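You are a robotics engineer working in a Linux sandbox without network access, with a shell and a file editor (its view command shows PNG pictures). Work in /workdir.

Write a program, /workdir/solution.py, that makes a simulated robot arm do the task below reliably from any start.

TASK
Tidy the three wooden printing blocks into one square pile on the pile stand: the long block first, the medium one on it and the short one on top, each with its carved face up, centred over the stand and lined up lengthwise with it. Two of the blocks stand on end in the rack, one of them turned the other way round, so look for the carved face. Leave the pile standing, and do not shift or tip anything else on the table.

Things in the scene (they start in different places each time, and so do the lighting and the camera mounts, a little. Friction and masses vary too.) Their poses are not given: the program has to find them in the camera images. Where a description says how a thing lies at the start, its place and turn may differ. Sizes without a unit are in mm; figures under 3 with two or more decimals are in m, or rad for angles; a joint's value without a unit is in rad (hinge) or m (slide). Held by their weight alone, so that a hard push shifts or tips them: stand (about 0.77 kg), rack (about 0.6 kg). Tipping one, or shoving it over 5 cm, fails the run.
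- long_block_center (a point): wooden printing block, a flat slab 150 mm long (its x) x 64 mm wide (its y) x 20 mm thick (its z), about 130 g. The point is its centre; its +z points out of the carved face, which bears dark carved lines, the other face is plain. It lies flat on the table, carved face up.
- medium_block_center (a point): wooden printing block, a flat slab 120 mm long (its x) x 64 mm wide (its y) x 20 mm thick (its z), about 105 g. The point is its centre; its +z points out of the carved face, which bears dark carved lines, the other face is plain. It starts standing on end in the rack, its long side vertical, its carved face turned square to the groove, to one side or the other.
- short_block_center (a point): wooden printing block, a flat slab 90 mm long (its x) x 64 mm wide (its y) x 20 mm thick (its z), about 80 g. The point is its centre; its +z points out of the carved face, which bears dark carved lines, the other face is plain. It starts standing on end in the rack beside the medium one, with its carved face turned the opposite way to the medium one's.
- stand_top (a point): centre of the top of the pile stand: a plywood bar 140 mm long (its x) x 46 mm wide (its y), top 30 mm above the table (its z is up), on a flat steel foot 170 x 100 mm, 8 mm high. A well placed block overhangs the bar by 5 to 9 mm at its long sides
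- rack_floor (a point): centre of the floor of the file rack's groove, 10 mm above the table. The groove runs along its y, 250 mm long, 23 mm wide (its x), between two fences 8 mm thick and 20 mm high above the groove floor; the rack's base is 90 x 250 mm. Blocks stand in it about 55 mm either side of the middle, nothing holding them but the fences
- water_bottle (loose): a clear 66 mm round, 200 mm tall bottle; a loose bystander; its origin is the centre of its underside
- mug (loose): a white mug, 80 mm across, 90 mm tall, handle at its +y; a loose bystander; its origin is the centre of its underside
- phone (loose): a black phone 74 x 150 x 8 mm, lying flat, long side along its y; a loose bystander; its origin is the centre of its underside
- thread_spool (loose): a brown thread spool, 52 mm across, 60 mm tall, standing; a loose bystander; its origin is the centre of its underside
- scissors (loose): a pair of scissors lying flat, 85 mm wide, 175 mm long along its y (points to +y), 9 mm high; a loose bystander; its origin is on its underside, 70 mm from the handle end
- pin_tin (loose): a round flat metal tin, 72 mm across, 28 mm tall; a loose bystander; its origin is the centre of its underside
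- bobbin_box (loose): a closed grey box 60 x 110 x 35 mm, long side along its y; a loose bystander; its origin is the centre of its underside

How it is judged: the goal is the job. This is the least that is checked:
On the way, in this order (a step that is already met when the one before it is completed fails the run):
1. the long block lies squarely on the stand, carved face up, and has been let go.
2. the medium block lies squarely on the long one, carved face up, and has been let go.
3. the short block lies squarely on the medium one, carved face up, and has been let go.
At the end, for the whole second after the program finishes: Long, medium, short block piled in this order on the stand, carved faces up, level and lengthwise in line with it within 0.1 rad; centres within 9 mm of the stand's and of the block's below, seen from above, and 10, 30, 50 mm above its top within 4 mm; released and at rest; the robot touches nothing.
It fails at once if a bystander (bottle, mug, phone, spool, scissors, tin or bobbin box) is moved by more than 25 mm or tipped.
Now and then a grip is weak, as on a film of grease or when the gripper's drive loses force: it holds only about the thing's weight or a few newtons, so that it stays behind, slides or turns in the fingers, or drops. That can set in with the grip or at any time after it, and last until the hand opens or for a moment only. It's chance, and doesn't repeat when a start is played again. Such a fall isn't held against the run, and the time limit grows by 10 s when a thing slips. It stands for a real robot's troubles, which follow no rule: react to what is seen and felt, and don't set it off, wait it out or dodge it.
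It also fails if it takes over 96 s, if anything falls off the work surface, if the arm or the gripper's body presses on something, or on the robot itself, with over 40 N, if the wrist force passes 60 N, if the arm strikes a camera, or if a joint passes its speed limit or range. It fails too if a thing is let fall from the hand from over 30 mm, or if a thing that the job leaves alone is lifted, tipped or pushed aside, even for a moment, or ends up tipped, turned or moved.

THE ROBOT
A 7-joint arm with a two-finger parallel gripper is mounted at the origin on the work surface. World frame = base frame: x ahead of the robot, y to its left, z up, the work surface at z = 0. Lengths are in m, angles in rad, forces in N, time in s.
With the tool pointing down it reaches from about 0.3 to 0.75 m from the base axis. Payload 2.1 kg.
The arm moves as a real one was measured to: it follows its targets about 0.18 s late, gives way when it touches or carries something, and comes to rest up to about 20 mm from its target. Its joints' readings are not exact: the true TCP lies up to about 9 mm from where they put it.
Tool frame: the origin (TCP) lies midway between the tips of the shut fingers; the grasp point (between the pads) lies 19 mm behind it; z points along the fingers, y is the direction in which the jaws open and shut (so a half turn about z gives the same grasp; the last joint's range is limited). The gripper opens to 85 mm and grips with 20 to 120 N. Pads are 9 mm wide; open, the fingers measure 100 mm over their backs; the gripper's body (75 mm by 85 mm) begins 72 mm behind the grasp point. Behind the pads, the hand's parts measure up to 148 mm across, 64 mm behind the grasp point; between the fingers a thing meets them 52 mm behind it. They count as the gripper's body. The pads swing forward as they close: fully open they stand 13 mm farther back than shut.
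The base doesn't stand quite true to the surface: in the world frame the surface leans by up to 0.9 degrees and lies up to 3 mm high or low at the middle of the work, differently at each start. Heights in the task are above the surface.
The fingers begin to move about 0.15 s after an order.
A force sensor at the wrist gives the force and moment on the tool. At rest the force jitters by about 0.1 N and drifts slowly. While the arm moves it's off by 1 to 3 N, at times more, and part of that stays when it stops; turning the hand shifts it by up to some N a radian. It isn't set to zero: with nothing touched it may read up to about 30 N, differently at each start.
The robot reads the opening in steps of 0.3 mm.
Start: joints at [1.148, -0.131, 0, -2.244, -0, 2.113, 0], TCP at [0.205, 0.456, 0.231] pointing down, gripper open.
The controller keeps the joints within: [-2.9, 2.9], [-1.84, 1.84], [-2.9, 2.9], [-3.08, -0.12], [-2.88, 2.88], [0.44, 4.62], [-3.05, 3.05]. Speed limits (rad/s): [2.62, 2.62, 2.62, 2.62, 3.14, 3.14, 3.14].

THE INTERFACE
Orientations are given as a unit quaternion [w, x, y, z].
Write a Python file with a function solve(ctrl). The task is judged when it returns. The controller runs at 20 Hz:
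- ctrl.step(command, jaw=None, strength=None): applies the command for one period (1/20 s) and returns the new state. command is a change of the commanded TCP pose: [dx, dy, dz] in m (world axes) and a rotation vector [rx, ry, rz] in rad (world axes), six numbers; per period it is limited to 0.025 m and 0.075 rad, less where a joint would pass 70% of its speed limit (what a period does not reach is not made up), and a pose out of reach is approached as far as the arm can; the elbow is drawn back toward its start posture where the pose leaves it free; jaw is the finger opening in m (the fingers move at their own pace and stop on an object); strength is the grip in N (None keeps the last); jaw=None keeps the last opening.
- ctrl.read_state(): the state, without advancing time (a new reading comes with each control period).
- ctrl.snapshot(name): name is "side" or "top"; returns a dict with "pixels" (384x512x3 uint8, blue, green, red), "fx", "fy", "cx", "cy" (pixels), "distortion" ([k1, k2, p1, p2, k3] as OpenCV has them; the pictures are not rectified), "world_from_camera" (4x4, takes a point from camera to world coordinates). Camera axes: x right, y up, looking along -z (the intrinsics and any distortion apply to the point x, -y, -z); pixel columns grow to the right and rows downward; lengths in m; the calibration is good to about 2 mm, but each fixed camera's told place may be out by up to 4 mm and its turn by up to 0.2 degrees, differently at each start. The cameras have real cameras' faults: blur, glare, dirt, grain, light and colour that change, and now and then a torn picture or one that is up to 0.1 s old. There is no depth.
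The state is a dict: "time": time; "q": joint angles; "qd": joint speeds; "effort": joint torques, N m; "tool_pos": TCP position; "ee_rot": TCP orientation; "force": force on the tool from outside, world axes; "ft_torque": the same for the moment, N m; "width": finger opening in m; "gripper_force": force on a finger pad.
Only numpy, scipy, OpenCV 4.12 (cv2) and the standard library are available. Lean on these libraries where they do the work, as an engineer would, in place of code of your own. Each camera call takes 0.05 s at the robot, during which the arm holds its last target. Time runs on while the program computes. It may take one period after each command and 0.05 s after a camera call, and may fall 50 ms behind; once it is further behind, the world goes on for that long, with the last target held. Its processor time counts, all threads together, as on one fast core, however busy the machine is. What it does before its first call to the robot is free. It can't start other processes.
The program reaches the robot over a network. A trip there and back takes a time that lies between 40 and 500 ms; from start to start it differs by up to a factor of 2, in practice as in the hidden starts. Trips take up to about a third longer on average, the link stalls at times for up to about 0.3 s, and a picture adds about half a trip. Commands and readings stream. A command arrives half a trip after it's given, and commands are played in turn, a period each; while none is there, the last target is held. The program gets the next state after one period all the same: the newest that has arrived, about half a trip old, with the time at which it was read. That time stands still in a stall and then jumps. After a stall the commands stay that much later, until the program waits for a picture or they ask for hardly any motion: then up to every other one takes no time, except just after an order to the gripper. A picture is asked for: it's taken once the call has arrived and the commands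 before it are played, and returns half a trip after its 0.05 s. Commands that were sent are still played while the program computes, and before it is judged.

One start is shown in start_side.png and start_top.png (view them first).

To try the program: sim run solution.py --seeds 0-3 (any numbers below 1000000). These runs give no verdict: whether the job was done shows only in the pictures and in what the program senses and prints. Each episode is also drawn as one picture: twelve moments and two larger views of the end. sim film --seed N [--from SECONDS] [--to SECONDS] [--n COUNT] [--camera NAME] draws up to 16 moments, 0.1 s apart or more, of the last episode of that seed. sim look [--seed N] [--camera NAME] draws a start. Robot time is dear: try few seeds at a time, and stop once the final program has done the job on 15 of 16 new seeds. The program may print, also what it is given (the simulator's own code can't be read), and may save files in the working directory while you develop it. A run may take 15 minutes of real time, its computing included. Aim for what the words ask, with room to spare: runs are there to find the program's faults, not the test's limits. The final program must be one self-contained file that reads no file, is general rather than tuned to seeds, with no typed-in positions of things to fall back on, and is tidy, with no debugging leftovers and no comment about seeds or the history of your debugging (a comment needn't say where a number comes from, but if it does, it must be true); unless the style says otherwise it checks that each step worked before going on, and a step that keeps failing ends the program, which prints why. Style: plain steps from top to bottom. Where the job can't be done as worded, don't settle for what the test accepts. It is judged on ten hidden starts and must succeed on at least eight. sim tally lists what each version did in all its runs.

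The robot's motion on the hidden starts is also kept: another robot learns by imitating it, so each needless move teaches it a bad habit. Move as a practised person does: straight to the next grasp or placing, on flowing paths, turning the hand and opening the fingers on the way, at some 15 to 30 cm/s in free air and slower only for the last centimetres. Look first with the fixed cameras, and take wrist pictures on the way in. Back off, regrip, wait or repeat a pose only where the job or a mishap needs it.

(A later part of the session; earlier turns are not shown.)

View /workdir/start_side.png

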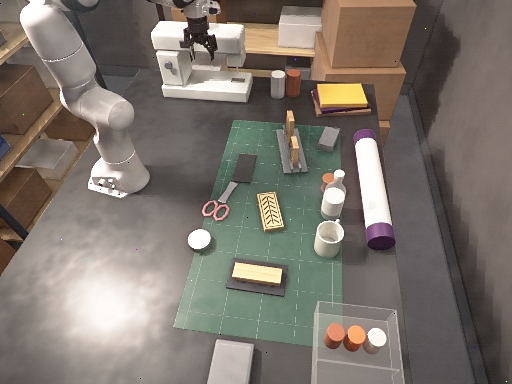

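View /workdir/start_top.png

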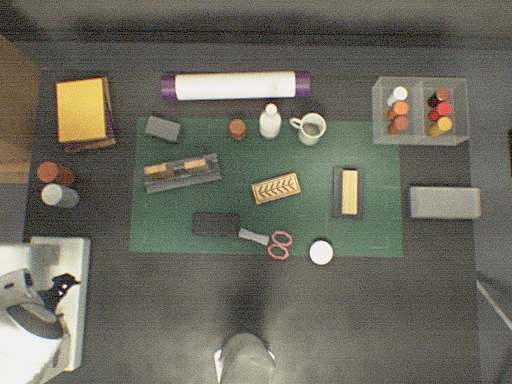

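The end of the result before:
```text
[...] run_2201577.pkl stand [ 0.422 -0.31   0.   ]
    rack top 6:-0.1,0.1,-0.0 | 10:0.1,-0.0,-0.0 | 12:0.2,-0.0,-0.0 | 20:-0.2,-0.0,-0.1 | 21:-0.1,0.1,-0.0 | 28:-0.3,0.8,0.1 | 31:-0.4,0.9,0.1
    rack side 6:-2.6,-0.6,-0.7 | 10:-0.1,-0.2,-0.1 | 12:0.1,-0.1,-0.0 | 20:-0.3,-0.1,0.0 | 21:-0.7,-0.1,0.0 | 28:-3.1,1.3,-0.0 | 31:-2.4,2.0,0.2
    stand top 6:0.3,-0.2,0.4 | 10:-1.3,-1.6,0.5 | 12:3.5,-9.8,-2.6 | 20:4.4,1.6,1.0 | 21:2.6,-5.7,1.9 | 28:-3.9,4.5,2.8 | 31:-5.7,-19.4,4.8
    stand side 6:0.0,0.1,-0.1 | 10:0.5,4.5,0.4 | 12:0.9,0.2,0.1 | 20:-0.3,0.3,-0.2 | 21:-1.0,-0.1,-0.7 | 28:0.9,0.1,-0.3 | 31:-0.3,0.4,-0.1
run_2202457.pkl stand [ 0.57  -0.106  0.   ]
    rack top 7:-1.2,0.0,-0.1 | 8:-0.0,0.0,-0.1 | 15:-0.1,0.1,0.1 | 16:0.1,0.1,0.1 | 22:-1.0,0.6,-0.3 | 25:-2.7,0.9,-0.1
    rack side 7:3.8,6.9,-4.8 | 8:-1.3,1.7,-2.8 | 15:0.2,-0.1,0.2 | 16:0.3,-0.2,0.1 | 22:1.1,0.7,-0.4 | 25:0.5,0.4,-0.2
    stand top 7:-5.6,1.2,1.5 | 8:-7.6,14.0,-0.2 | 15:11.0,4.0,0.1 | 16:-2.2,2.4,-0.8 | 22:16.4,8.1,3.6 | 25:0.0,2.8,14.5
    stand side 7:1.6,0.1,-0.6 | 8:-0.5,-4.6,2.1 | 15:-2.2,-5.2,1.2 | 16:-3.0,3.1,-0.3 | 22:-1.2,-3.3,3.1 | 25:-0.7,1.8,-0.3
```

```bash
cd /workdir && cat > dev/lift.py <<'E'
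import sys,pickle; sys.path.insert(0,'/workdir')
import numpy as np, solution as S
from scipy.spatial.transform import Rotation as Ro
np.set_printoptions(suppress=True,linewidth=200,precision=1)
for r in sys.argv[1:]:
    L=pickle.load(open(f'/workdir/data/run_{r}.pkl','rb'))['log']
    ks=[i for i in range(1,len(L)) if L[i]['load'] and not L[i-1]['load']]
    for k in ks[-2:]:
        st0=L[k]['st']; R0=Ro.from_quat(st0['ee_rot'],scalar_first=True).as_matrix()
        t=R0[:,1]*np.sign(R0[:,1]@np.cross(S.UP,st0['tool_pos'])); n=np.cross(t,S.UP); B=np.array([n,t,S.UP])
        f0=np.array(L[k-14]['st']['force'])
        print(r,'k',k)
        for i in range(k-14,k+20,2):
            st=L[i]['st']; R=Ro.from_quat(st['ee_rot'],scalar_first=True).as_matrix()
            print('  ',i-k,'goal',B@(L[i]['goal'][0]-st0['tool_pos'])*1e3,'pos',B@(st['tool_pos']-st0['tool_pos'])*1e3,'rot',B@S.turn_vector(R@R0.T)*57.3,'F',B@(st['force']-f0),round(st['width']*1e3,1))
E
python3 dev/lift.py 2201493 2202457
```

```text
2201493 k 235
   -14 goal [0.2 0.2 1.4] pos [-0.1 -0.3  1.9] rot [ 0.  -0.  -0.3] F [0. 0. 0.] 85.2
   -12 goal [0.2 0.2 1.3] pos [-0.2 -0.1 -0.5] rot [-0.   0.  -0.3] F [ 0.6 -0.1 -0.1] 85.2
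   -10 goal [0.2 0.2 1.3] pos [-0.4 -0.  -1.2] rot [ 0.   0.  -0.2] F [0.6 0.2 0.2] 85.2
   -8 goal [0.2 0.2 1.3] pos [-0.6 -0.  -1.3] rot [ 0.   0.1 -0.2] F [ 0.3 -0.2  0.2] 85.2
   -6 goal [0.2 0.2 1.3] pos [-0.7 -0.  -1.4] rot [ 0.1  0.1 -0.1] F [ 0.6 -0.4  0.4] 85.2
   -4 goal [0.2 0.2 1.3] pos [-0.8 -0.  -1.4] rot [ 0.1  0.1 -0.1] F [ 0.5 -0.3  0. ] 78.0
   -2 goal [0.2 0.2 1.3] pos [-0.9 -0.2 -1.4] rot [ 0.   0.2 -0. ] F [ 0.5 -0.8  0.8] 64.0
   0 goal [0.2 0.2 1.4] pos [0. 0. 0.] rot [0. 0. 0.] F [ 0.7 -0.3 -0.7] 62.2
   2 goal [0.2 0.2 2.6] pos [-0.3  0.2 -0.9] rot [ 0.  0. -0.] F [ 0.9 -0.3  1.2] 62.2
   4 goal [0.2 0.2 6.7] pos [-0.3  0.2 -0.8] rot [-0.  0. -0.] F [ 0.7 -0.5  0.3] 62.2
   6 goal [ 0.2  0.3 14.3] pos [-0.1  0.  -0.2] rot [-0.  0. -0.] F [ 0.3 -0.1 -1.5] 62.2
   8 goal [-0.1  0.3 24.2] pos [ 0.2 -0.6  4.8] rot [-0.1 -0.1 -0. ] F [-0.1 -0.1 -2.2] 62.2
   10 goal [-1.7  0.1 33.8] pos [ 0.3 -1.2 15.5] rot [-0.1 -0.1 -0. ] F [-0.6 -0.7 -2.2] 62.2
   12 goal [-5.5 -0.5 41.3] pos [ 0.7 -1.4 27.9] rot [-0.2 -0.3 -0.1] F [ 0.2  0.1 -1. ] 62.2
   14 goal [-11.6  -1.3  46.2] pos [-0.2 -1.3 39.3] rot [-0.3 -0.7 -0.3] F [ 1.4 -0.2 -0.8] 62.2
   16 goal [-19.3  -2.2  49.6] pos [-4.5 -1.3 46.9] rot [-0.7 -1.5 -0.6] F [ 0.8 -0.5 -0.8] 62.2
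   18 goal [-28.   -3.2  52.4] pos [-9.5 -2.6 51. ] rot [-1.5 -3.1 -1.4] F [ 0.8  0.8 -0.6] 62.2
2201493 k 397
   -14 goal [-0.  -0.6 -2.2] pos [-1.1  1.4  4.8] rot [-0.  -0.2  0. ] F [0. 0. 0.] 85.2
   -12 goal [-0.  -0.6 -2.3] pos [-1.2  1.2  1.6] rot [ 0.  -0.1  0. ] F [-0.1  0.5 -0.8] 85.2
   -10 goal [-0.  -0.6 -2.3] pos [-1.2  1.   0.5] rot [ 0.  -0.1  0. ] F [ 0.   0.1 -0.5] 85.2
   -8 goal [-0.  -0.6 -2.3] pos [-0.9  0.7  1. ] rot [ 0.  -0.3  0. ] F [ 0.2  0.1 -0.2] 85.2
   -6 goal [-0.  -0.6 -2.3] pos [-0.7  0.5  0.7] rot [-0.  -0.2  0. ] F [ 0.  -0.  -0.1] 85.2
   -4 goal [-0.  -0.6 -2.3] pos [-0.5  0.4 -0.5] rot [-0.   0.1  0. ] F [0.2 0.8 0. ] 79.0
   -2 goal [-0.  -0.6 -2.3] pos [-0.4  0.2 -0.6] rot [-0.   0.1  0. ] F [-0.  -0.1  0.2] 64.0
   0 goal [-0.  -0.6 -2.2] pos [0. 0. 0.] rot [0. 0. 0.] F [-0.3  0.3  0.5] 60.5
   2 goal [-0.  -0.6 -1. ] pos [ 0.2 -0.   0. ] rot [-0.  0.  0.] F [-0.3  0.3  0.1] 60.5
   4 goal [-0.  -0.6  3.1] pos [ 0.4 -0.1  0.2] rot [-0.  0.  0.] F [-1.2  0.5 -0.5] 60.5
   6 goal [-0.  -0.6 10.7] pos [ 0.2 -0.   0.6] rot [ 0. -0.  0.] F [ 0.1  0.1 -0.8] 60.5
   8 goal [-0.4 -0.9 20.8] pos [-0.   0.2  4.2] rot [ 0.  -0.2  0. ] F [-0.2  0.6 -1.4] 60.5
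   10 goal [-2.5 -2.5 31.7] pos [-0.4  0.4 11.6] rot [ 0.  -0.3  0. ] F [-0.5  0.6 -1.5] 60.5
   12 goal [-7.9 -6.7 42.6] pos [-0.7  0.1 20.7] rot [ 0.1 -0.3 -0.1] F [ 0.6  0.3 -1.5] 60.5
   14 goal [-16.8 -13.3  52.3] pos [-2.4 -1.6 33.2] rot [ 0.3  0.3 -0.6] F [ 0.4  0.4 -1. ] 60.5
   16 goal [-27.5 -20.9  60.7] pos [-7.6 -5.8 46.3] rot [ 0.9  2.1 -1.6] F [-0.   1.3 -1.4] 60.5
   18 goal [-38.8 -28.7  67.9] pos [-14.6 -11.6  56.3] rot [ 1.5  4.9 -3.2] F [ 0.4  0.7 -0.8] 60.5
2202457 k 236
   -14 goal [-0.1  0.1  0.8] pos [ 0.  -1.2  5.3] rot [ 0.1  0.  -0.2] F [0. 0. 0.] 85.2
   -12 goal [-0.1  0.1  0.8] pos [-0.3 -0.9  0.2] rot [ 0.1  0.1 -0.2] F [-0.2 -0.4  0.2] 85.2
   -10 goal [-0.1  0.1  0.8] pos [-0.5 -0.7 -1. ] rot [ 0.1  0.1 -0.1] F [-0.2 -0.4  0.2] 85.2
   -8 goal [-0.1  0.1  0.8] pos [-0.7 -0.6 -1.2] rot [ 0.   0.1 -0.1] F [-0.1 -0.1  0.4] 85.2
   -6 goal [-0.1  0.1  0.8] pos [-0.9 -0.4 -1.3] rot [ 0.   0.2 -0.1] F [ 0.1 -0.4  0.2] 85.2
   -4 goal [-0.1  0.1  0.8] pos [-0.9 -0.2 -1.4] rot [ 0.   0.2 -0. ] F [-0.1 -0.2 -0. ] 81.4
   -2 goal [-0.1  0.1  0.8] pos [-1.  -0.1 -1.5] rot [ 0.   0.2 -0. ] F [ 0.1 -0.1  0. ] 66.7
   0 goal [-0.1  0.1  0.8] pos [0. 0. 0.] rot [0. 0. 0.] F [-0.  -0.4  0.3] 62.2
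   2 goal [-0.1  0.1  2. ] pos [-0.5  0.  -0.9] rot [0.  0.1 0. ] F [1.6 0.5 8.1] 62.2
   4 goal [-0.1  0.2  6.1] pos [-0.4  0.1 -0.9] rot [-0.   0.1 -0. ] F [ 0.3 -0.1  1.7] 62.2
   6 goal [-0.1  0.2 13.7] pos [-0.3  0.  -0.7] rot [-0.  0.  0.] F [-0.3 -0.  -1. ] 62.2
   8 goal [-0.4  0.  23.7] pos [ 0.4 -0.3  2.9] rot [-0.  -0.1  0. ] F [-0.7  0.3 -1.7] 62.2
   10 goal [-2.  -1.  33.6] pos [ 0.5 -0.7 12.3] rot [-0.1 -0.1  0. ] F [-1.2 -0.5 -1.9] 62.2
   12 goal [-5.9 -3.4 41.7] pos [ 0.5 -1.  24.5] rot [-0.1 -0.2  0. ] F [ 0.5 -0.3 -0.9] 62.2
   14 goal [-11.9  -7.2  47.1] pos [ 0.6 -1.7 36.5] rot [-0.1 -0.7 -0.1] F [ 1.7  0.6 -0.3] 62.2
   16 goal [-19.4 -11.7  50.8] pos [-3.7 -4.  46. ] rot [-0.3 -1.6 -0.3] F [ 0.6  0.4 -0.3] 62.2
   18 goal [-27.6 -16.7  53.8] pos [-8.2 -8.2 51.9] rot [-0.5 -3.8 -0.7] F [ 0.3 -0.2 -0.5] 62.2
2202457 k 393
   -14 goal [ 0.1 -0.1  0.8] pos [-1.2 -1.8  7. ] rot [ 0.  -0.  -0.1] F [0. 0. 0.] 85.2
   -12 goal [ 0.1 -0.1 -0.2] pos [-1.4 -1.3  2.5] rot [ 0.   0.  -0.1] F [ 0.7 -0.   0.4] 85.2
   -10 goal [ 0.1 -0.1 -0.3] pos [-1.5 -0.7  0.4] rot [ 0.   0.  -0.1] F [ 0.6 -0.   0.4] 85.2
   -8 goal [ 0.1 -0.1 -0.3] pos [-1.3 -0.2 -0.1] rot [ 0. -0. -0.] F [0.6 0.1 0.4] 85.2
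   -6 goal [ 0.1 -0.1 -0.3] pos [-1.3  0.1 -0.5] rot [ 0.  -0.1 -0. ] F [0.5 0.1 0.3] 85.2
   -4 goal [ 0.1 -0.1 -0.3] pos [-1.2  0.1 -1.1] rot [ 0.  0. -0.] F [ 0.6 -0.2 -0. ] 80.4
   -2 goal [ 0.1 -0.1 -0.3] pos [-0.7  0.  -0.8] rot [0. 0. 0.] F [ 0.6 -0.2  0. ] 65.3
   0 goal [ 0.1 -0.1 -0.2] pos [0. 0. 0.] rot [0. 0. 0.] F [ 0.7  0.2 -0.1] 60.2
   2 goal [ 0.1 -0.1  1. ] pos [ 0.2  0.1 -0.1] rot [-0.  0. -0.] F [-0.2  0.1  0.4] 60.2
   4 goal [ 0.1 -0.1  5.1] pos [0.2 0.1 0.1] rot [-0. -0. -0.] F [ 0.4  0.3 -0.7] 62.6
   6 goal [ 0.1 -0.1 12.7] pos [-0.3 -0.   1.9] rot [-0.  -0.1 -0. ] F [ 0.5 -0.3 -1. ] 62.9
   8 goal [-0.1 -0.5 22.8] pos [-0.8 -0.   7.1] rot [-0.  -0.1  0. ] F [ 0.6 -0.1 -0.9] 62.9
   10 goal [-1.6 -2.8 33.6] pos [-1.1  0.2 15.4] rot [ 0.  -0.1  0.1] F [ 0.2  0.2 -1.1] 62.9
   12 goal [-5.4 -8.8 44.1] pos [-1.7 -0.4 26. ] rot [-0.   0.2  0.1] F [ 0.5  0.7 -0.8] 62.9
   14 goal [-11.7 -18.3  53.3] pos [-3.6 -3.4 37.5] rot [-0.3  1.1 -0. ] F [ 1.   0.1 -1.5] 62.9
   16 goal [-19.3 -29.4  60.9] pos [ -7.6 -10.6  48.6] rot [-0.7  3.3 -0.3] F [-0.2  1.2 -1.1] 62.9
   18 goal [-27.4 -40.8  67.4] pos [-12.9 -20.8  58.1] rot [-1.4  6.6 -0.3] F [ 0.6  0.1 -0. ] 62.9
```

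```bash
cd /workdir && cat > dev/inject.py <<'E'
import sys,pickle,time,traceback; sys.path.insert(0,'/workdir')
import numpy as np, solution as S
np.set_printoptions(suppress=True,linewidth=200)
class Spy:
    """faults: {grip number: periods after the lift starts at which the jaws are loosened}"""
    def __init__(s,c,faults): s.c=c; s.log=[]; s.snaps=[]; s.arm=None; s.faults=faults; s.n=0; s.since=None
    def read_state(s): return s.c.read_state()
    def step(s,d,**k):
        a=s.arm
        if a.load and s.since is None: s.since=0; s.n+=1
        elif not a.load: s.since=None
        else: s.since+=1
        if s.since is not None and s.faults.get(s.n)==s.since: k=dict(jaw=0.0655); print('  INJECT',len(s.log)*.05)
        st=s.c.step(d,**k)
        s.log.append(dict(d=np.array(d),k=k,st=st,goal=tuple(a.goal),trim=a.trim.copy(),lead=np.zeros(6),q=a.joints[-1],off=a.offset.copy(),load=a.load)); return st
    def snapshot(s,n):
        d=s.c.snapshot(n); s.snaps.append((n,d,len(s.log),s.c.read_state())); return d
def run(ctrl,faults={},flip=False):
    spy=Spy(ctrl,faults); init=S.Arm.__init__; mf=S.medium_facing
    def f(self,c): init(self,c); spy.arm=self
    S.Arm.__init__=f
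    if flip: S.medium_facing=lambda *a:-mf(*a)
    try: S.solve(spy)
    except Exception: print(traceback.format_exc()[-700:])
    S.Arm.__init__=init; S.medium_facing=mf
    n='/workdir/data/run_%d.pkl'%(time.time()*10%1e7); print(n)
    pickle.dump(dict(log=spy.log,snaps=spy.snaps),open(n,'wb'))
E
mk(){ printf "import sys; sys.path.insert(0,'/workdir/dev')\nimport inject\ndef solve(ctrl): inject.run(ctrl,$2)\n" > dev/$1.py; }
mk f_flip "flip=True"; mk f_rack "{2:3,4:6}"; mk f_drop "{2:28}"
sim run dev/f_flip.py --seeds 22; sim run dev/f_rack.py --seeds 23
```

```text
seed 22: ran (66.25 s, 3.67 s of it while the program computed)
  peaks (forces smoothed over 0.04 s; joint_speed as a share of its limit): {'wrist_N': 17.11, 'joint_speed': 0.51}
  printed:
      long [0.87, 0.87] [ 0.5892 -0.1379  0.0092] stand [ 0.492 -0.305  0.   ]
      rack [0.41 0.46 0.51] [ 0.1 -3.1  0. ]
      evidence -1.62
    long 0.0
      table touch 3.8 [ 0.0008  0.0022  0.0038 -0.0021 -0.0037  0.0006]
      grip 61.2 71 [ 0.0012  0.0009 -0.0017 -0.0011 -0.0007  0.0013]
      sight long [(0.0, [0.0, 0.0], 0.0), (0.88, [-0.6, -0.9], 0.1)]
      hover miss [-0.6 -0.8  0.1]
      seat [-0.0018 -0.0011  0.0008  0.0034 -0.0012 -0.0043]
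      sight long [(0.0, [0.0, 0.0], 0.0), (0.9, [-1.8, -0.5], 0.1)]
    medium 10.9
      grip 60.9 54 [ 0.0002  0.     -0.0005 -0.0001  0.0051  0.0002]
      sight medium [(0.0, [0.0, 0.0], 0.0), (0.24, [3.1, 14.9], 0.2)]
      sight medium [(0.0, [0.0, 0.0], 0.0), (0.26, [3.6, 15.1], 0.9)]
      in hand 0.38 [-0.011  0.    -0.015  0.006  0.191  0.   ] 0.26 [-0.01   0.    -0.011  0.     0.     0.   ]
      sight medium [(0.0, [0.0, 0.0], 0.0), (0.17, [4.6, -0.9], -1.6)]
    medium block: it shows its plain face 20.3
      seat [-0.002   0.0005 -0.0029 -0.0006  0.0056 -0.0003]
      anywhere [(0.63, [0.59, -0.142, 0.009], [0.02, -0.02, 1.0]), (0.47, [0.472, -0.301, 0.052], [0.01, -0.53, 0.85]), (0.3, [0.464, -0.33, 0.059], [1.0, 0.0, 0.0]), (0.29, [0.543, -0.287, 0.067], [1.0, 0.0, 0.0])]
      sight medium [(0.13, [-2.3, 1.0], -1.5), (0.15, [-0.6, 2.2], -0.5)]
      found [ 0.59  -0.142  0.009] [ 0.02  0.02 -1.  ]
      sight long [(0.87, [-0.3, 0.3], -0.0), (0.91, [-0.1, 0.1], -0.1)]
      found [ 0.49  -0.305  0.04 ] [-0.  0.  1.]
    medium 29.2
      table touch -1.1 [ 0.0003 -0.0021 -0.0011 -0.0019  0.0008 -0.0018]
      grip 60.9 76 [ 0.0004 -0.0021 -0.0014 -0.0013  0.0027 -0.0017]
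    medium block: it lies face down and must be stood on end first 32.8
      seat [ 0.0016  0.002  -0.0045  0.0005 -0.0026  0.0056]
      anywhere [(0.47, [0.472, -0.301, 0.052], [0.01, -0.53, 0.85]), (0.49, [0.504, -0.303, 0.055], [-0.06, 0.51, 0.86]), (0.52, [0.589, -0.142, 0.061], [1.0, 0.0, 0.0]), (0.3, [0.569, -0.136, 0.055], [1.0, 0.0, 0.0]), (0.53, [0.589, -0.141, 0.06], [-1.0, -0.0, -0.0])]
      found [ 0.589 -0.141  0.06 ] [-1. -0. -0.]
      sight long [(0.88, [-0.0, 0.0], 0.0), (0.92, [0.2, -0.2], 0.0)]
      found [ 0.49  -0.305  0.04 ] [-0.  0.  1.]
    medium 43.2
      grip 62.2 76 [ 0.0016  0.0015  0.0015  0.0025 -0.0047  0.0007]
      sight medium [(0.88, [-1.6, -2.8], -0.8), (0.92, [-3.4, 0.6], -0.6)]
      hover miss [-2.5 -1.6  3.8]
      seat [ 0.0007 -0.0014 -0.001  -0.0031 -0.0014 -0.0028]
      sight medium [(0.87, [-0.0, -2.0], -0.9), (0.91, [-0.8, -1.8], -1.2)]
    short 54.7
      grip 59.5 75 [-0.0017  0.0001 -0.0002  0.003  -0.0043 -0.002 ]
      sight short [(0.0, [0.0, 0.0], 0.0), (0.82, [-4.5, -3.8], -0.7)]
      hover miss [-5.1 -1.5 -3.3]
      seat [-0.0004 -0.001   0.0048  0.0004 -0.0024  0.0012]
      sight short [(0.0, [0.0, 0.0], 0.0), (0.86, [-0.5, 1.7], -0.2)]
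    The pile stands.
    /workdir/data/run_2203819.pkl
seed 22 drawn, picture: /workdir/pics/film_31_22.png
1 run
seed 23: ran (36.77 s, 0.7 s of it while the program computed)
  peaks (forces smoothed over 0.04 s; joint_speed as a share of its limit): {'wrist_N': 12.85, 'joint_speed': 0.46}
  printed:
      long [0.89, 0.89] [ 0.498  -0.3434  0.0115] stand [ 0.551 -0.019  0.   ]
      rack [0.37 0.38 0.54] [-1.3 -4.2  0. ]
      evidence 2.22
    long 0.0
      table touch 8.4 [-0.0003  0.0008  0.0084 -0.0062  0.0006  0.004 ]
      grip 60.5 78 [ 0.001   0.0014  0.0013  0.0011 -0.0008  0.0025]
      sight long [(0.0, [0.0, 0.0], 0.0), (0.83, [6.0, 0.6], 0.7)]
      hover miss [ 5.9  0.5 -0.1]
      seat [ 0.0009  0.0011 -0.0019  0.0011 -0.0025  0.0033]
      sight long [(0.0, [0.0, 0.0], 0.0), (0.78, [0.5, -1.1], 0.7)]
    medium 11.0
      grip 62.6 76 [-0.0008  0.0002 -0.0008  0.0007  0.0032 -0.0022]
      INJECT 12.850000000000001
      sight medium [(0.63, [-13.5, 0.9], -0.1), (0.15, [13.1, -10.3], 5.7)]
      hover miss [-13.2   0.7   0.6]
    medium block: the path is out of the arm's reach 19.4
    medium block: the block did not come to rest on anything 24.4
    medium block: the block did not come to rest on anything 27.1
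    medium block: the block did not come to rest on anything 29.9
    medium block: the block did not come to rest on anything 32.6
    medium block: the block did not come to rest on anything 35.4
    Stopped: the medium block went wrong 6 times.
    /workdir/data/run_2204111.pkl
seed 23 drawn, picture: /workdir/pics/film_32_23.png
1 run
```

View /workdir/pics/film_32_23.png

View /workdir/pics/film_31_22.png

```bash
cd /workdir && cat dev/lg.py; python3 dev/lg.py 2204111 12.5 28 6
```

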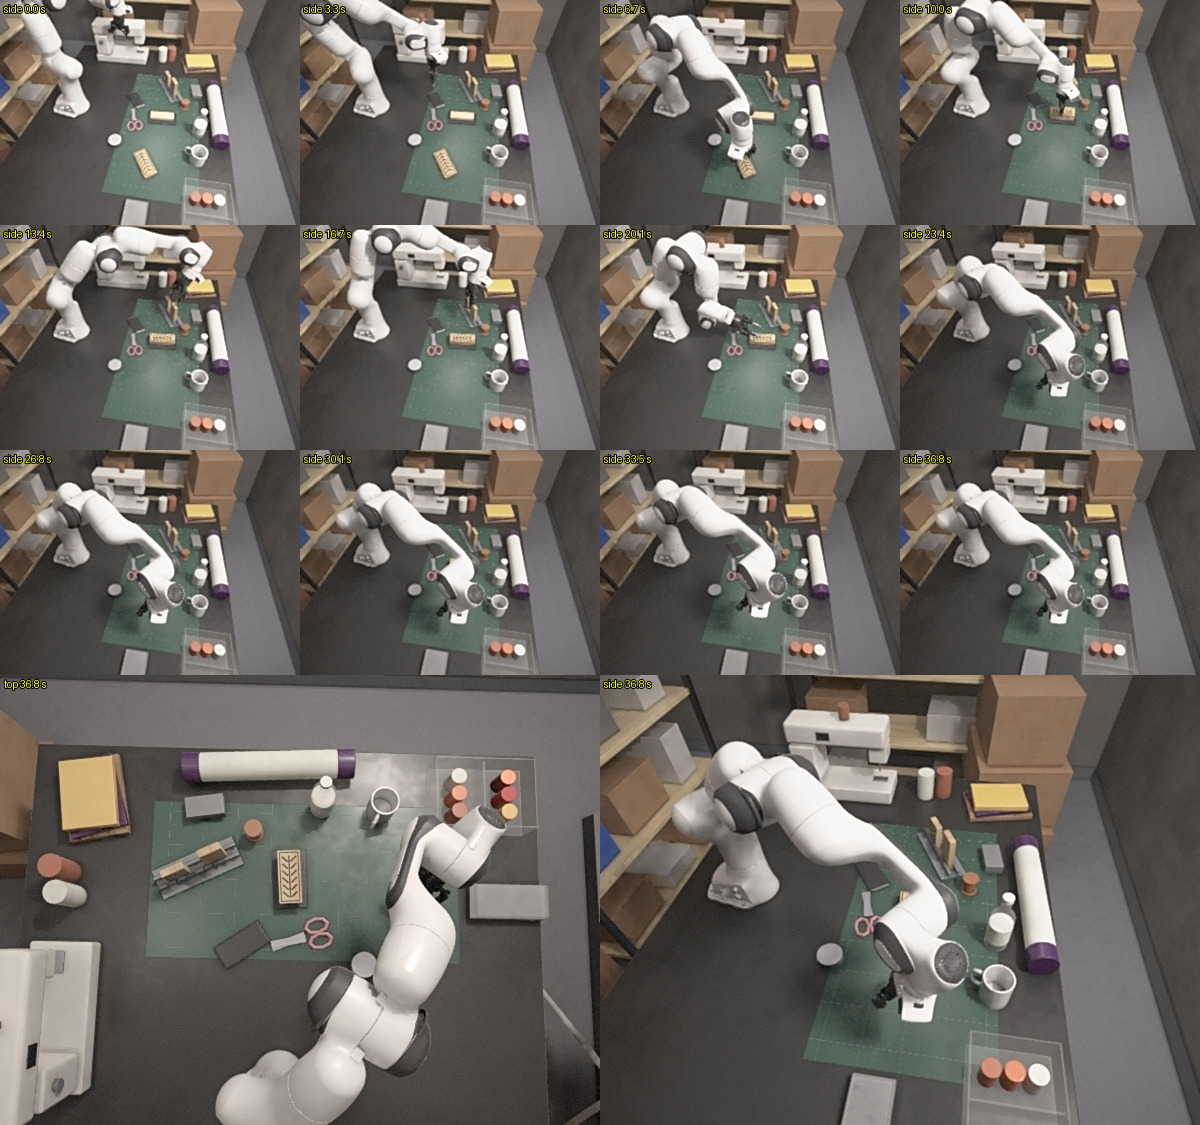

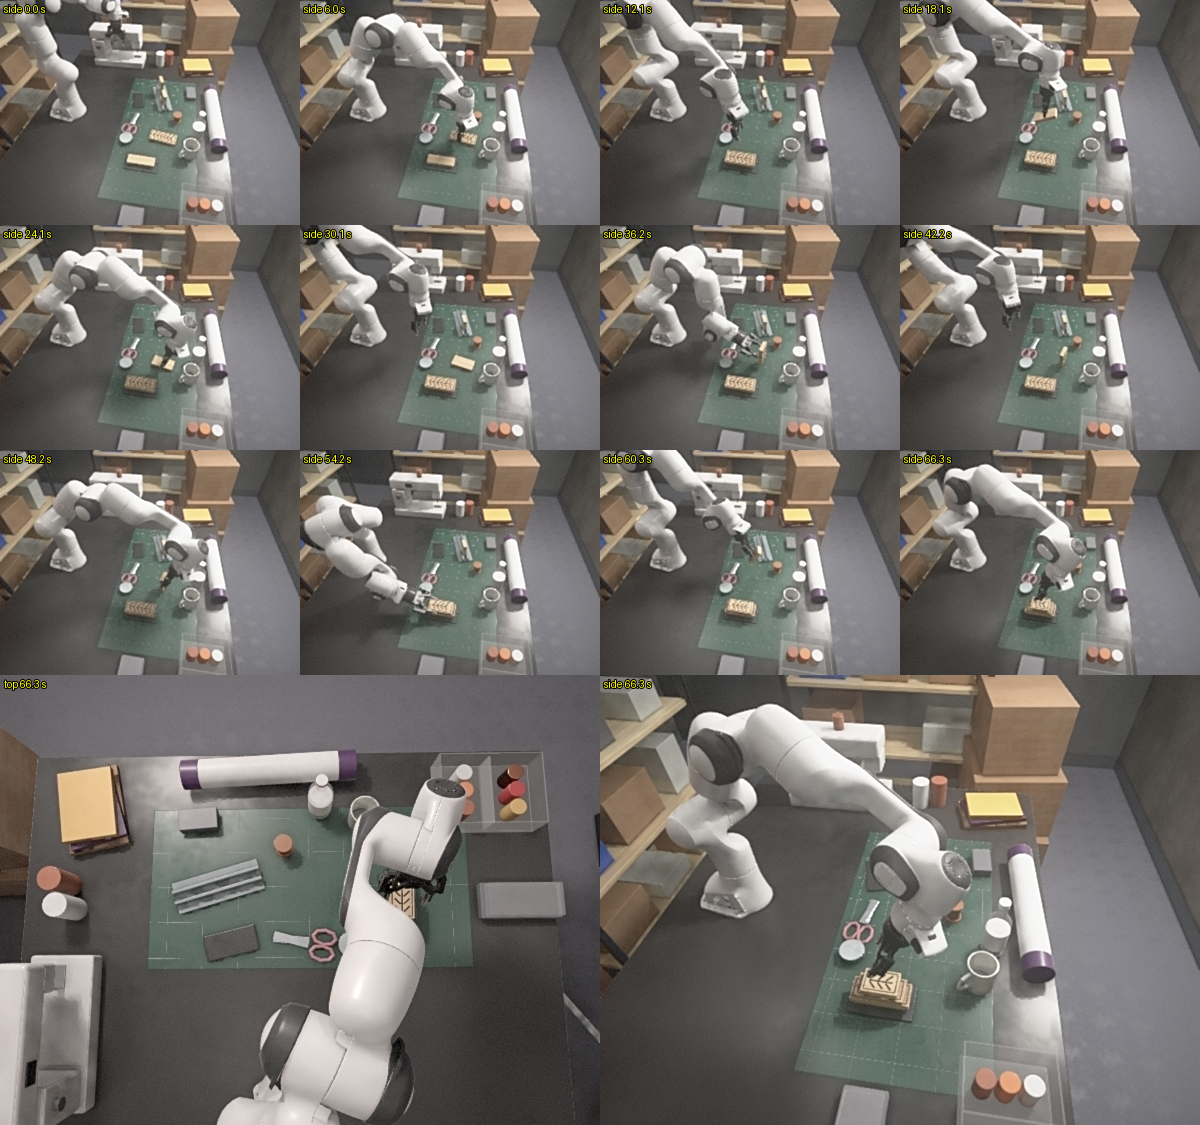

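```text
import sys,pickle,glob,os; sys.path.insert(0,'/workdir')
import numpy as np, solution as S
from scipy.spatial.transform import Rotation as Rot
np.set_printoptions(precision=1,suppress=True,linewidth=220)
def load(k=-1):
    f=sorted(glob.glob('/workdir/data/run_*.pkl'),key=os.path.getmtime)[k] if isinstance(k,int) else '/workdir/data/run_%s.pkl'%k
    return pickle.load(open(f,'rb'))
if __name__=='__main__':
    k=sys.argv[1]; R=load(int(k) if k[0]=='-' else k); a,b,n=map(float,sys.argv[2:5])
    for i,l in enumerate(R['log']):
        s=l['st']
        if a<=s['time']<=b and i%int(n)==0:
            e=S.gap(S.Pose(s['tool_pos'],Rot.from_quat(s['ee_rot'],scalar_first=True).as_matrix()),S.Pose(*l['goal']))
            print(i,'%.2f'%s['time'],s['tool_pos']*1e3,'e',e[:3]*1e3,np.degrees(e[3:]),'lead',l['lead'][:3]*1e3,'trim',l['trim'][:3]*1e3,'F',s['force'],'w %.1f g %.0f'%(s['width']*1e3,s['gripper_force']),l['k'] or '')
204 12.61 [516.8 106.4 168.7] e [-20.  -30.6  -2.3] [ 1.5 -3.6 -3.1] lead [0. 0. 0.] trim [ 0.4 -0.3  0.4] F [-7.7  2.3 -1.2] w 85.2 g 0 
210 12.78 [535.4 133.8 168.6] e [-37.2 -36.6  -4.9] [ 1.4 -3.  -2.8] lead [0. 0. 0.] trim [ 0.4 -0.3  0.5] F [-8.1  2.5 -0.5] w 85.2 g 0 
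216 13.22 [572.8 165.5 168.5] e [-24.1 -25.7  10. ] [ 0.7 -1.4 -1.8] lead [0. 0. 0.] trim [ 0.2 -0.2  1. ] F [-8.9  2.2 -1.5] w 85.2 g 0 
222 13.52 [593.  185.7 168.7] e [-7.5 -8.7 60.9] [ 0.5 -0.4 -0.7] lead [0. 0. 0.] trim [-0.4  0.5  1.5] F [-7.3  3.2  0. ] w 85.2 g 0 
228 13.82 [600.  195.9 123.1] e [-0.5  1.5 40.7] [0.4 0.1 0. ] lead [0. 0. 0.] trim [-0.3  0.4  1.4] F [-7.2  3.7 -1.6] w 85.2 g 0 
234 14.12 [600.7 195.4  85.4] e [0.2 1.  9. ] [ 0.4  0.1 -0. ] lead [0. 0. 0.] trim [-0.4  0.1  1.4] F [-8.1  3.7 -1.8] w 85.2 g 0 
240 14.42 [599.8 195.1  75.4] e [-0.6  0.7 -1. ] [ 0.2  0.2 -0.1] lead [0. 0. 0.] trim [-0.4 -0.1  1.4] F [-7.9  3.4 -1.4] w 85.2 g 0 
246 14.72 [599.2 194.7  74.8] e [-1.2  0.3 -1.6] [ 0.1  0.3 -0.1] lead [0. 0. 0.] trim [-0.3 -0.2  1.6] F [-7.9  3.5 -1.5] w 85.2 g 0 
252 15.02 [599.3 194.6  74.6] e [-1.2  0.2 -1.8] [ 0.   0.3 -0.1] lead [0. 0. 0.] trim [-0.3 -0.2  1.6] F [-7.6  3.3 -1.4] w 66.7 g 0 
258 15.32 [599.8 195.1  75.1] e [-0.7  0.7 -6.7] [ 0.1  0.1 -0.1] lead [0. 0. 0.] trim [-0.3 -0.2  1.7] F [-7.5  3.9  1. ] w 62.6 g 76 
264 15.62 [600.3 195.   76.4] e [  1.1   1.8 -32.3] [-0.   0.4 -0. ] lead [0. 0. 0.] trim [-0.2 -0.4  2.1] F [-8.2  3.5 -3.7] w 62.6 g 76 
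270 15.92 [602.3 195.1 108.6] e [ 15.3  12.5 -15.3] [-1.   3.9  0.7] lead [0. 0. 0.] trim [-0.5 -0.5  2.1] F [-8.3  3.7 -0.7] w 65.7 g 0 
276 16.22 [594.2 186.3 128.2] e [28.  20.9 -3.3] [-2.6  7.7  1.6] lead [0. 0. 0.] trim [-1.6 -1.1  0.8] F [-7.3  4.  -1.5] w 65.7 g 0 
282 16.52 [577.8 169.5 137.2] e [36.3 26.2 -0.7] [-4.   9.9  2.3] lead [0. 0. 0.] trim [-2.8 -1.1 -0.9] F [-7.4  2.7 -1.5] w 65.7 g 0 
288 16.81 [552.5 148.2 143.6] e [34.2 33.2  1.6] [-4.9 13.4  3.2] lead [0. 0. 0.] trim [-3.9 -1.  -2.5] F [-6.4  3.9 -0.9] w 65.7 g 0 
294 17.12 [524.5 120.2 145.3] e [16.6 36.8  2.8] [-4.6 16.5  4.1] lead [0. 0. 0.] trim [-4.5 -0.9 -3.4] F [-8.3  3.2 -0.1] w 65.7 g 0 
300 17.42 [506.   88.4 141.8] e [-16.9  31.3  -0.6] [-2.8 16.6  4.1] lead [0. 0. 0.] trim [-4.5 -0.8 -3.7] F [-7.3  2.7 -0.1] w 65.7 g 0 
306 17.72 [511.5  60.1 139.3] e [-32.8  27.6   2.1] [-2.8 14.7  3.3] lead [0. 0. 0.] trim [-4.  -0.6 -3.3] F [-7.9  2.9 -0.3] w 65.7 g 0 
312 18.02 [535.   38.9 137.3] e [-17.1  33.5  16.7] [-3.1 13.   1.7] lead [0. 0. 0.] trim [-3.1 -0.2 -2.9] F [-7.4  3.7  0.1] w 65.7 g 0 
318 18.32 [548.4  12.1 125.2] e [-1.8 27.8 22.8] [-1.8  9.8  1.8] lead [0. 0. 0.] trim [-2.4 -0.1 -2.6] F [-8.9  2.4  0.9] w 65.7 g 0 
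324 18.62 [553.  -10.4 107.4] e [3.1 7.1 6.7] [-0.3  1.2  0.7] lead [0. 0. 0.] trim [-2.6 -0.2 -2.7] F [-8.4  1.9 -0.9] w 65.7 g 0 
330 18.92 [548.1 -16.8 100.4] e [-1.7  0.7 -0.4] [-0.2 -0.1  0.1] lead [0. 0. 0.] trim [-2.4 -0.4 -2.8] F [-8.4  2.8  0.4] w 65.7 g 0 
336 19.83 [548.2 -16.5  98.8] e [ -1.4   2.2 -10.1] [-0.1 -0.2  0.3] lead [0. 0. 0.] trim [-1.7 -0.6 -2.4] F [-8.9  2.7 -0.3] w 65.7 g 0 
342 20.12 [547.2 -21.5 114.4] e [ 2.3 17.6 -5.9] [-0.1 -6.3  2.8] lead [0. 0. 0.] trim [-1.3 -0.8 -2.2] F [-9.1  4.1 -0.3] w 65.7 g 0 
348 20.43 [542.5 -49.8 120.6] e [ 7.9 20.4 -0.6] [ 0.  -7.3  3.6] lead [0. 0. 0.] trim [-1.2 -0.8 -2.2] F [-8.   3.   1.2] w 65.7 g 0 
354 20.73 [529.5 -79.1 120.7] e [14.5 27.9 -0.7] [-1.  -7.8  3.6] lead [0. 0. 0.] trim [-1.2 -0.9 -2.2] F [-8.6  3.9 -0.1] w 65.7 g 0 
360 21.03 [ 506.8 -121.3  121.7] e [18.6 28.6  0.2] [-2.4 -8.3  3.7] lead [0. 0. 0.] trim [-1.2 -1.  -2.2] F [-8.   2.9  0.1] w 65.7 g 0 
366 21.33 [ 480.9 -167.2  123.9] e [ 8.  31.   2.4] [-3.6 -8.7  3.7] lead [0. 0. 0.] trim [-1.3 -1.  -2.2] F [-9.1  2.1  0.2] w 65.7 g 0 
372 21.63 [ 471.7 -217.4  123.3] e [-1.9 29.5  1.9] [-3.6 -6.6  3. ] lead [0. 0. 0.] trim [-1.3 -1.  -2.4] F [-9.1  2.  -0.7] w 65.7 g 0 
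378 21.93 [ 475.7 -265.7  120.6] e [-6.1 25.3 -0.5] [-3.  -4.5  2.2] lead [0. 0. 0.] trim [-1.3 -1.  -2.5] F [-9.   1.4 -1.1] w 65.7 g 0 
384 22.23 [ 484.2 -307.2  120.1] e [-5.8 19.5 -0.8] [-2.2 -3.   1.5] lead [0. 0. 0.] trim [-1.2 -1.  -2.4] F [-9.   2.3 -1. ] w 65.7 g 0 
390 22.53 [ 491.  -333.   119.3] e [-1.4  4.3 -1.4] [-0.7 -0.6  0.3] lead [0. 0. 0.] trim [-1.2 -0.9 -2.1] F [-9.5  1.6 -1.9] w 65.7 g 0 
396 22.83 [ 492.1 -337.4  123.9] e [-0.3 -0.1  9.8] [-0.3  0.1  0.1] lead [0. 0. 0.] trim [-1.  -0.9 -2.6] F [-9.4  2.4 -1.1] w 65.7 g 0 
402 23.13 [ 490.6 -337.8  108.1] e [-1.8 -0.5 17.1] [-0.1  0.5  0.2] lead [0. 0. 0.] trim [-0.8 -0.9 -3.3] F [-9.2  1.7 -1.1] w 65.7 g 0 
408 23.43 [ 491.2 -338.8   85.2] e [-1.2 -1.5  5.3] [-0.1  0.3  0.2] lead [0. 0. 0.] trim [-0.3 -0.6 -3.3] F [-9.1  2.5 -1. ] w 65.7 g 0 
414 23.73 [ 491.5 -338.1   75.2] e [-0.9 -0.8  5.7] [-0.1  0.2  0.2] lead [0. 0. 0.] trim [ 0.1 -0.2 -3.3] F [-9.1  2.6 -1.3] w 65.7 g 0 
420 24.03 [ 491.8 -337.6   64.8] e [-0.6 -0.3  0. ] [-0.1  0.2  0.2] lead [0. 0. 0.] trim [ 0.2 -0.2 -3.3] F [-9.4  2.6 -1.7] w 65.7 g 0 
426 24.32 [ 491.9 -337.5   61.8] e [-0.5 -0.2 -2.9] [-0.1  0.1  0.1] lead [0. 0. 0.] trim [ 0.2 -0.2 -2.4] F [-9.3  2.6 -1.2] w 65.7 g 0 
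432 24.63 [ 491.8 -337.5   61.7] e [-0.6 -0.1 -8.4] [-0.1  0.1  0.1] lead [0. 0. 0.] trim [ 0.3 -0.2 -0.9] F [-9.3  2.6 -1.4] w 65.7 g 0 
438 24.93 [ 493.  -338.3   73.6] e [  0.6  -1.  -26.3] [-0.3 -0.1  0.2] lead [0. 0. 0.] trim [ 0.3 -0.2  0.1] F [-9.6  2.1 -2.4] w 65.7 g 0 
444 25.23 [ 494.5 -338.8  112.4] e [ 2.1 -1.5 -7.9] [-0.4 -0.3  0.1] lead [0. 0. 0.] trim [-0.1  0.2  0.1] F [-9.3  2.3 -1.1] w 65.7 g 0 
450 25.53 [ 493.3 -338.2  124.4] e [ 0.9 -0.9  7.3] [-0.2 -0.1  0.1] lead [0. 0. 0.] trim [-0.6  0.4 -0.6] F [-9.6  2.6 -1.3] w 65.7 g 0 
456 25.83 [ 492.2 -337.5  117.7] e [-0.2 -0.2 24. ] [-0.   0.   0.1] lead [0. 0. 0.] trim [-0.8  0.6 -2.3] F [-10.    2.4  -1.1] w 65.7 g 0 
462 26.13 [ 491.3 -337.2   87.9] e [-1.1  0.2  6.3] [0.  0.2 0.1] lead [0. 0. 0.] trim [-0.6  0.6 -2.3] F [-9.9  2.3 -1.8] w 65.7 g 0 
468 26.43 [ 491.2 -336.7   77.8] e [-1.2  0.6  6.7] [0.1 0.2 0.1] lead [0. 0. 0.] trim [-0.2  0.6 -2.3] F [-9.5  2.5 -1.6] w 65.7 g 0 
474 26.73 [ 491.4 -336.6   67.7] e [-1.   0.7  2.8] [0.1 0.2 0.1] lead [0. 0. 0.] trim [ 0.2  0.5 -2.3] F [-9.4  2.3 -1.3] w 65.7 g 0 
480 27.03 [ 491.8 -336.7   62.9] e [-0.6  0.6 -1.9] [0.1 0.1 0.1] lead [0. 0. 0.] trim [ 0.3  0.5 -2. ] F [-9.7  2.7 -1.4] w 65.7 g 0 
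486 27.33 [ 491.7 -336.6   62.7] e [-0.7  0.7 -4.9] [0.1 0.2 0.1] lead [0. 0. 0.] trim [ 0.4  0.4 -1.1] F [-9.6  2.8 -1.2] w 65.7 g 0 
492 27.62 [ 492.8 -337.5   72.7] e [  0.4  -0.2 -21.3] [-0.1 -0.1  0.2] lead [0. 0. 0.] trim [ 0.4  0.3 -0.5] F [-10.    2.5  -1.6] w 65.7 g 0 
498 27.93 [ 494.6 -338.4  111.7] e [ 2.2 -1.1 -7.9] [-0.2 -0.3  0.1] lead [0. 0. 0.] trim [ 0.   0.5 -0.5] F [-9.4  2.3 -0.6] w 65.7 g 0
```

```bash
cd /workdir && cat > dev/rep.py <<'E'
import sys,pickle; sys.path.insert(0,'/workdir')
import numpy as np, solution as S
np.set_printoptions(suppress=True,linewidth=200,precision=3)
D=pickle.load(open('/workdir/data/run_2204111.pkl','rb')); L=D['log']
k=[x[2] for x in D['snaps']][-1]; print(k, L[k-1]['q'], L[k-1]['st']['q'], L[k-1]['off'])
g=S.Pose(*L[k-1]['goal']); print(S.to_polar(g), np.degrees(S.lean_limits(g.p)))
for dx in (-0.013,0,0.013):
    q=L[k-1]['q']
    for u in np.linspace(0,1,56):
        p=S.moved(g,np.array([dx*min(1,2*u),0,-0.052*u])); q=S.follow(q,p)[0]
    print(dx,q,S.gap(p,S.kinematics(q)[0]),np.degrees(S.lean_limits(p.p+S.UP*0.012)))
print([round(l['st']['gripper_force'],2) for l in L[20:40]],[round(l['st']['gripper_force'],2) for l in L[262:280]])
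import glob
for f in sorted(glob.glob('/workdir/data/run_*.pkl')):
    L=pickle.load(open(f,'rb'))['log']
    print(f[-11:],'maxq6 %.2f plan %.2f'%(max(l['st']['q'][5] for l in L),max(l['q'][5] for l in L)),'minq4 %.2f'%min(l['st']['q'][3] for l in L),[ (round(l['st']['gripper_force'],1),round(l['st']['width']*1e3,1)) for l in L if l['load'] and l['st']['gripper_force']<35][:22])
E
python3 dev/rep.py
```

```text
331 [-0.121  0.591 -0.012 -2.758 -0.181  4.449 -0.034] [-0.096  0.595 -0.034 -2.76  -0.18   4.46  -0.025] [ 0.    -0.002 -0.006]
[-0.032  0.55   0.101  1.101  0.083  0.042] [45.  65.5]
-0.013 [-0.24   0.801  0.098 -2.688 -0.176  4.569 -0.144] [ 0.  0. -0.  0. -0. -0.] [45.  61.5]
0 [-0.231  0.796  0.096 -2.658 -0.172  4.535 -0.134] [ 0.  0. -0.  0. -0. -0.] [45.  62.5]
0.013 [-0.224  0.792  0.094 -2.626 -0.168  4.502 -0.125] [ 0.  0. -0.  0. -0.  0.] [42.5 64. ]
[0.0, 0.0, 0.0, 0.0, 0.0, 0.0, 0.0, 0.0, 0.0, 0.0, 0.0, 0.0, 0.0, 0.0, 0.0, 0.0, 0.0, 0.0, 0.0, 0.0] [76.27, 76.18, 76.16, 0.0, 0.02, 0.1, 0.1, 0.1, 0.1, 0.1, 0.11, 0.1, 0.11, 0.11, 0.1, 0.1, 0.09, 0.0]
2188422.pkl maxq6 4.41 plan 4.43 minq4 -2.81 []
2195496.pkl maxq6 4.41 plan 4.41 minq4 -2.81 []
2195805.pkl maxq6 4.33 plan 4.32 minq4 -2.81 []
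2195870.pkl maxq6 4.52 plan 4.52 minq4 -2.96 [(27.0, 62.9), (22.3, 62.9), (21.6, 62.9), (21.5, 62.9), (21.4, 62.9), (23.5, 63.6), (21.5, 63.6), (21.3, 63.6), (21.2, 63.6), (21.2, 63.6), (21.2, 63.6), (21.2, 63.6), (21.2, 63.6), (21.2, 63.6), (21.2, 63.6), (21.2, 63.6), (21.2, 63.6), (21.2, 63.6), (21.2, 63.6), (21.2, 63.6), (21.2, 63.6), (21.2, 63.6)]
2198900.pkl maxq6 4.53 plan 4.52 minq4 -2.94 []
2198958.pkl maxq6 4.34 plan 4.32 minq4 -2.95 []
2199130.pkl maxq6 4.56 plan 4.51 minq4 -2.96 []
2199196.pkl maxq6 4.48 plan 4.48 minq4 -2.96 [(25.9, 62.9), (23.8, 62.9), (20.5, 63.3), (20.2, 63.3)]
2201201.pkl maxq6 4.48 plan 4.48 minq4 -2.86 [(11.1, 63.6)]
2201493.pkl maxq6 4.34 plan 4.34 minq4 -2.79 []
2201516.pkl maxq6 4.40 plan 4.40 minq4 -2.88 [(21.0, 63.3), (8.5, 63.6)]
2201577.pkl maxq6 4.52 plan 4.52 minq4 -2.96 [(16.1, 63.3), (14.2, 63.3), (14.1, 63.3), (13.9, 63.3), (13.7, 63.3), (13.2, 63.3), (11.9, 63.3), (9.1, 63.3), (0.0, 58.5), (0.0, 48.9), (0.0, 35.2), (0.0, 23.3), (0.0, 13.3), (0.0, 1.0), (0.0, 0.0), (0.0, 0.0), (0.0, 0.0), (20.2, 63.6), (18.2, 63.6), (18.0, 63.6), (18.0, 63.6), (18.0, 63.6)]
2202457.pkl maxq6 4.41 plan 4.41 minq4 -2.81 [(26.4, 62.6), (26.2, 62.6), (22.8, 62.9), (22.6, 62.9), (22.4, 62.9), (22.4, 62.9), (22.4, 62.9), (22.4, 62.9), (22.4, 62.9), (22.4, 62.9), (22.4, 62.9), (22.4, 62.9), (22.4, 62.9), (22.4, 62.9), (22.4, 62.9), (22.4, 62.9), (22.4, 62.9), (22.4, 62.9), (22.4, 62.9), (22.4, 62.9), (22.4, 62.9), (22.4, 62.9)]
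2203819.pkl maxq6 4.43 plan 4.42 minq4 -2.92 []
2204111.pkl maxq6 4.46 plan 4.45 minq4 -2.85 [(0.0, 65.0), (0.0, 65.3), (0.1, 65.7), (0.1, 65.7), (0.1, 65.7), (0.1, 65.7), (0.1, 65.7), (0.1, 65.7), (0.1, 65.7), (0.1, 65.7), (0.1, 65.7), (0.1, 65.7), (0.1, 65.7), (0.1, 65.7), (0.0, 65.7), (0.0, 65.7), (0.0, 65.7), (0.0, 65.7), (0.0, 65.7), (0.0, 65.7), (0.0, 65.7), (0.0, 65.7)]
```

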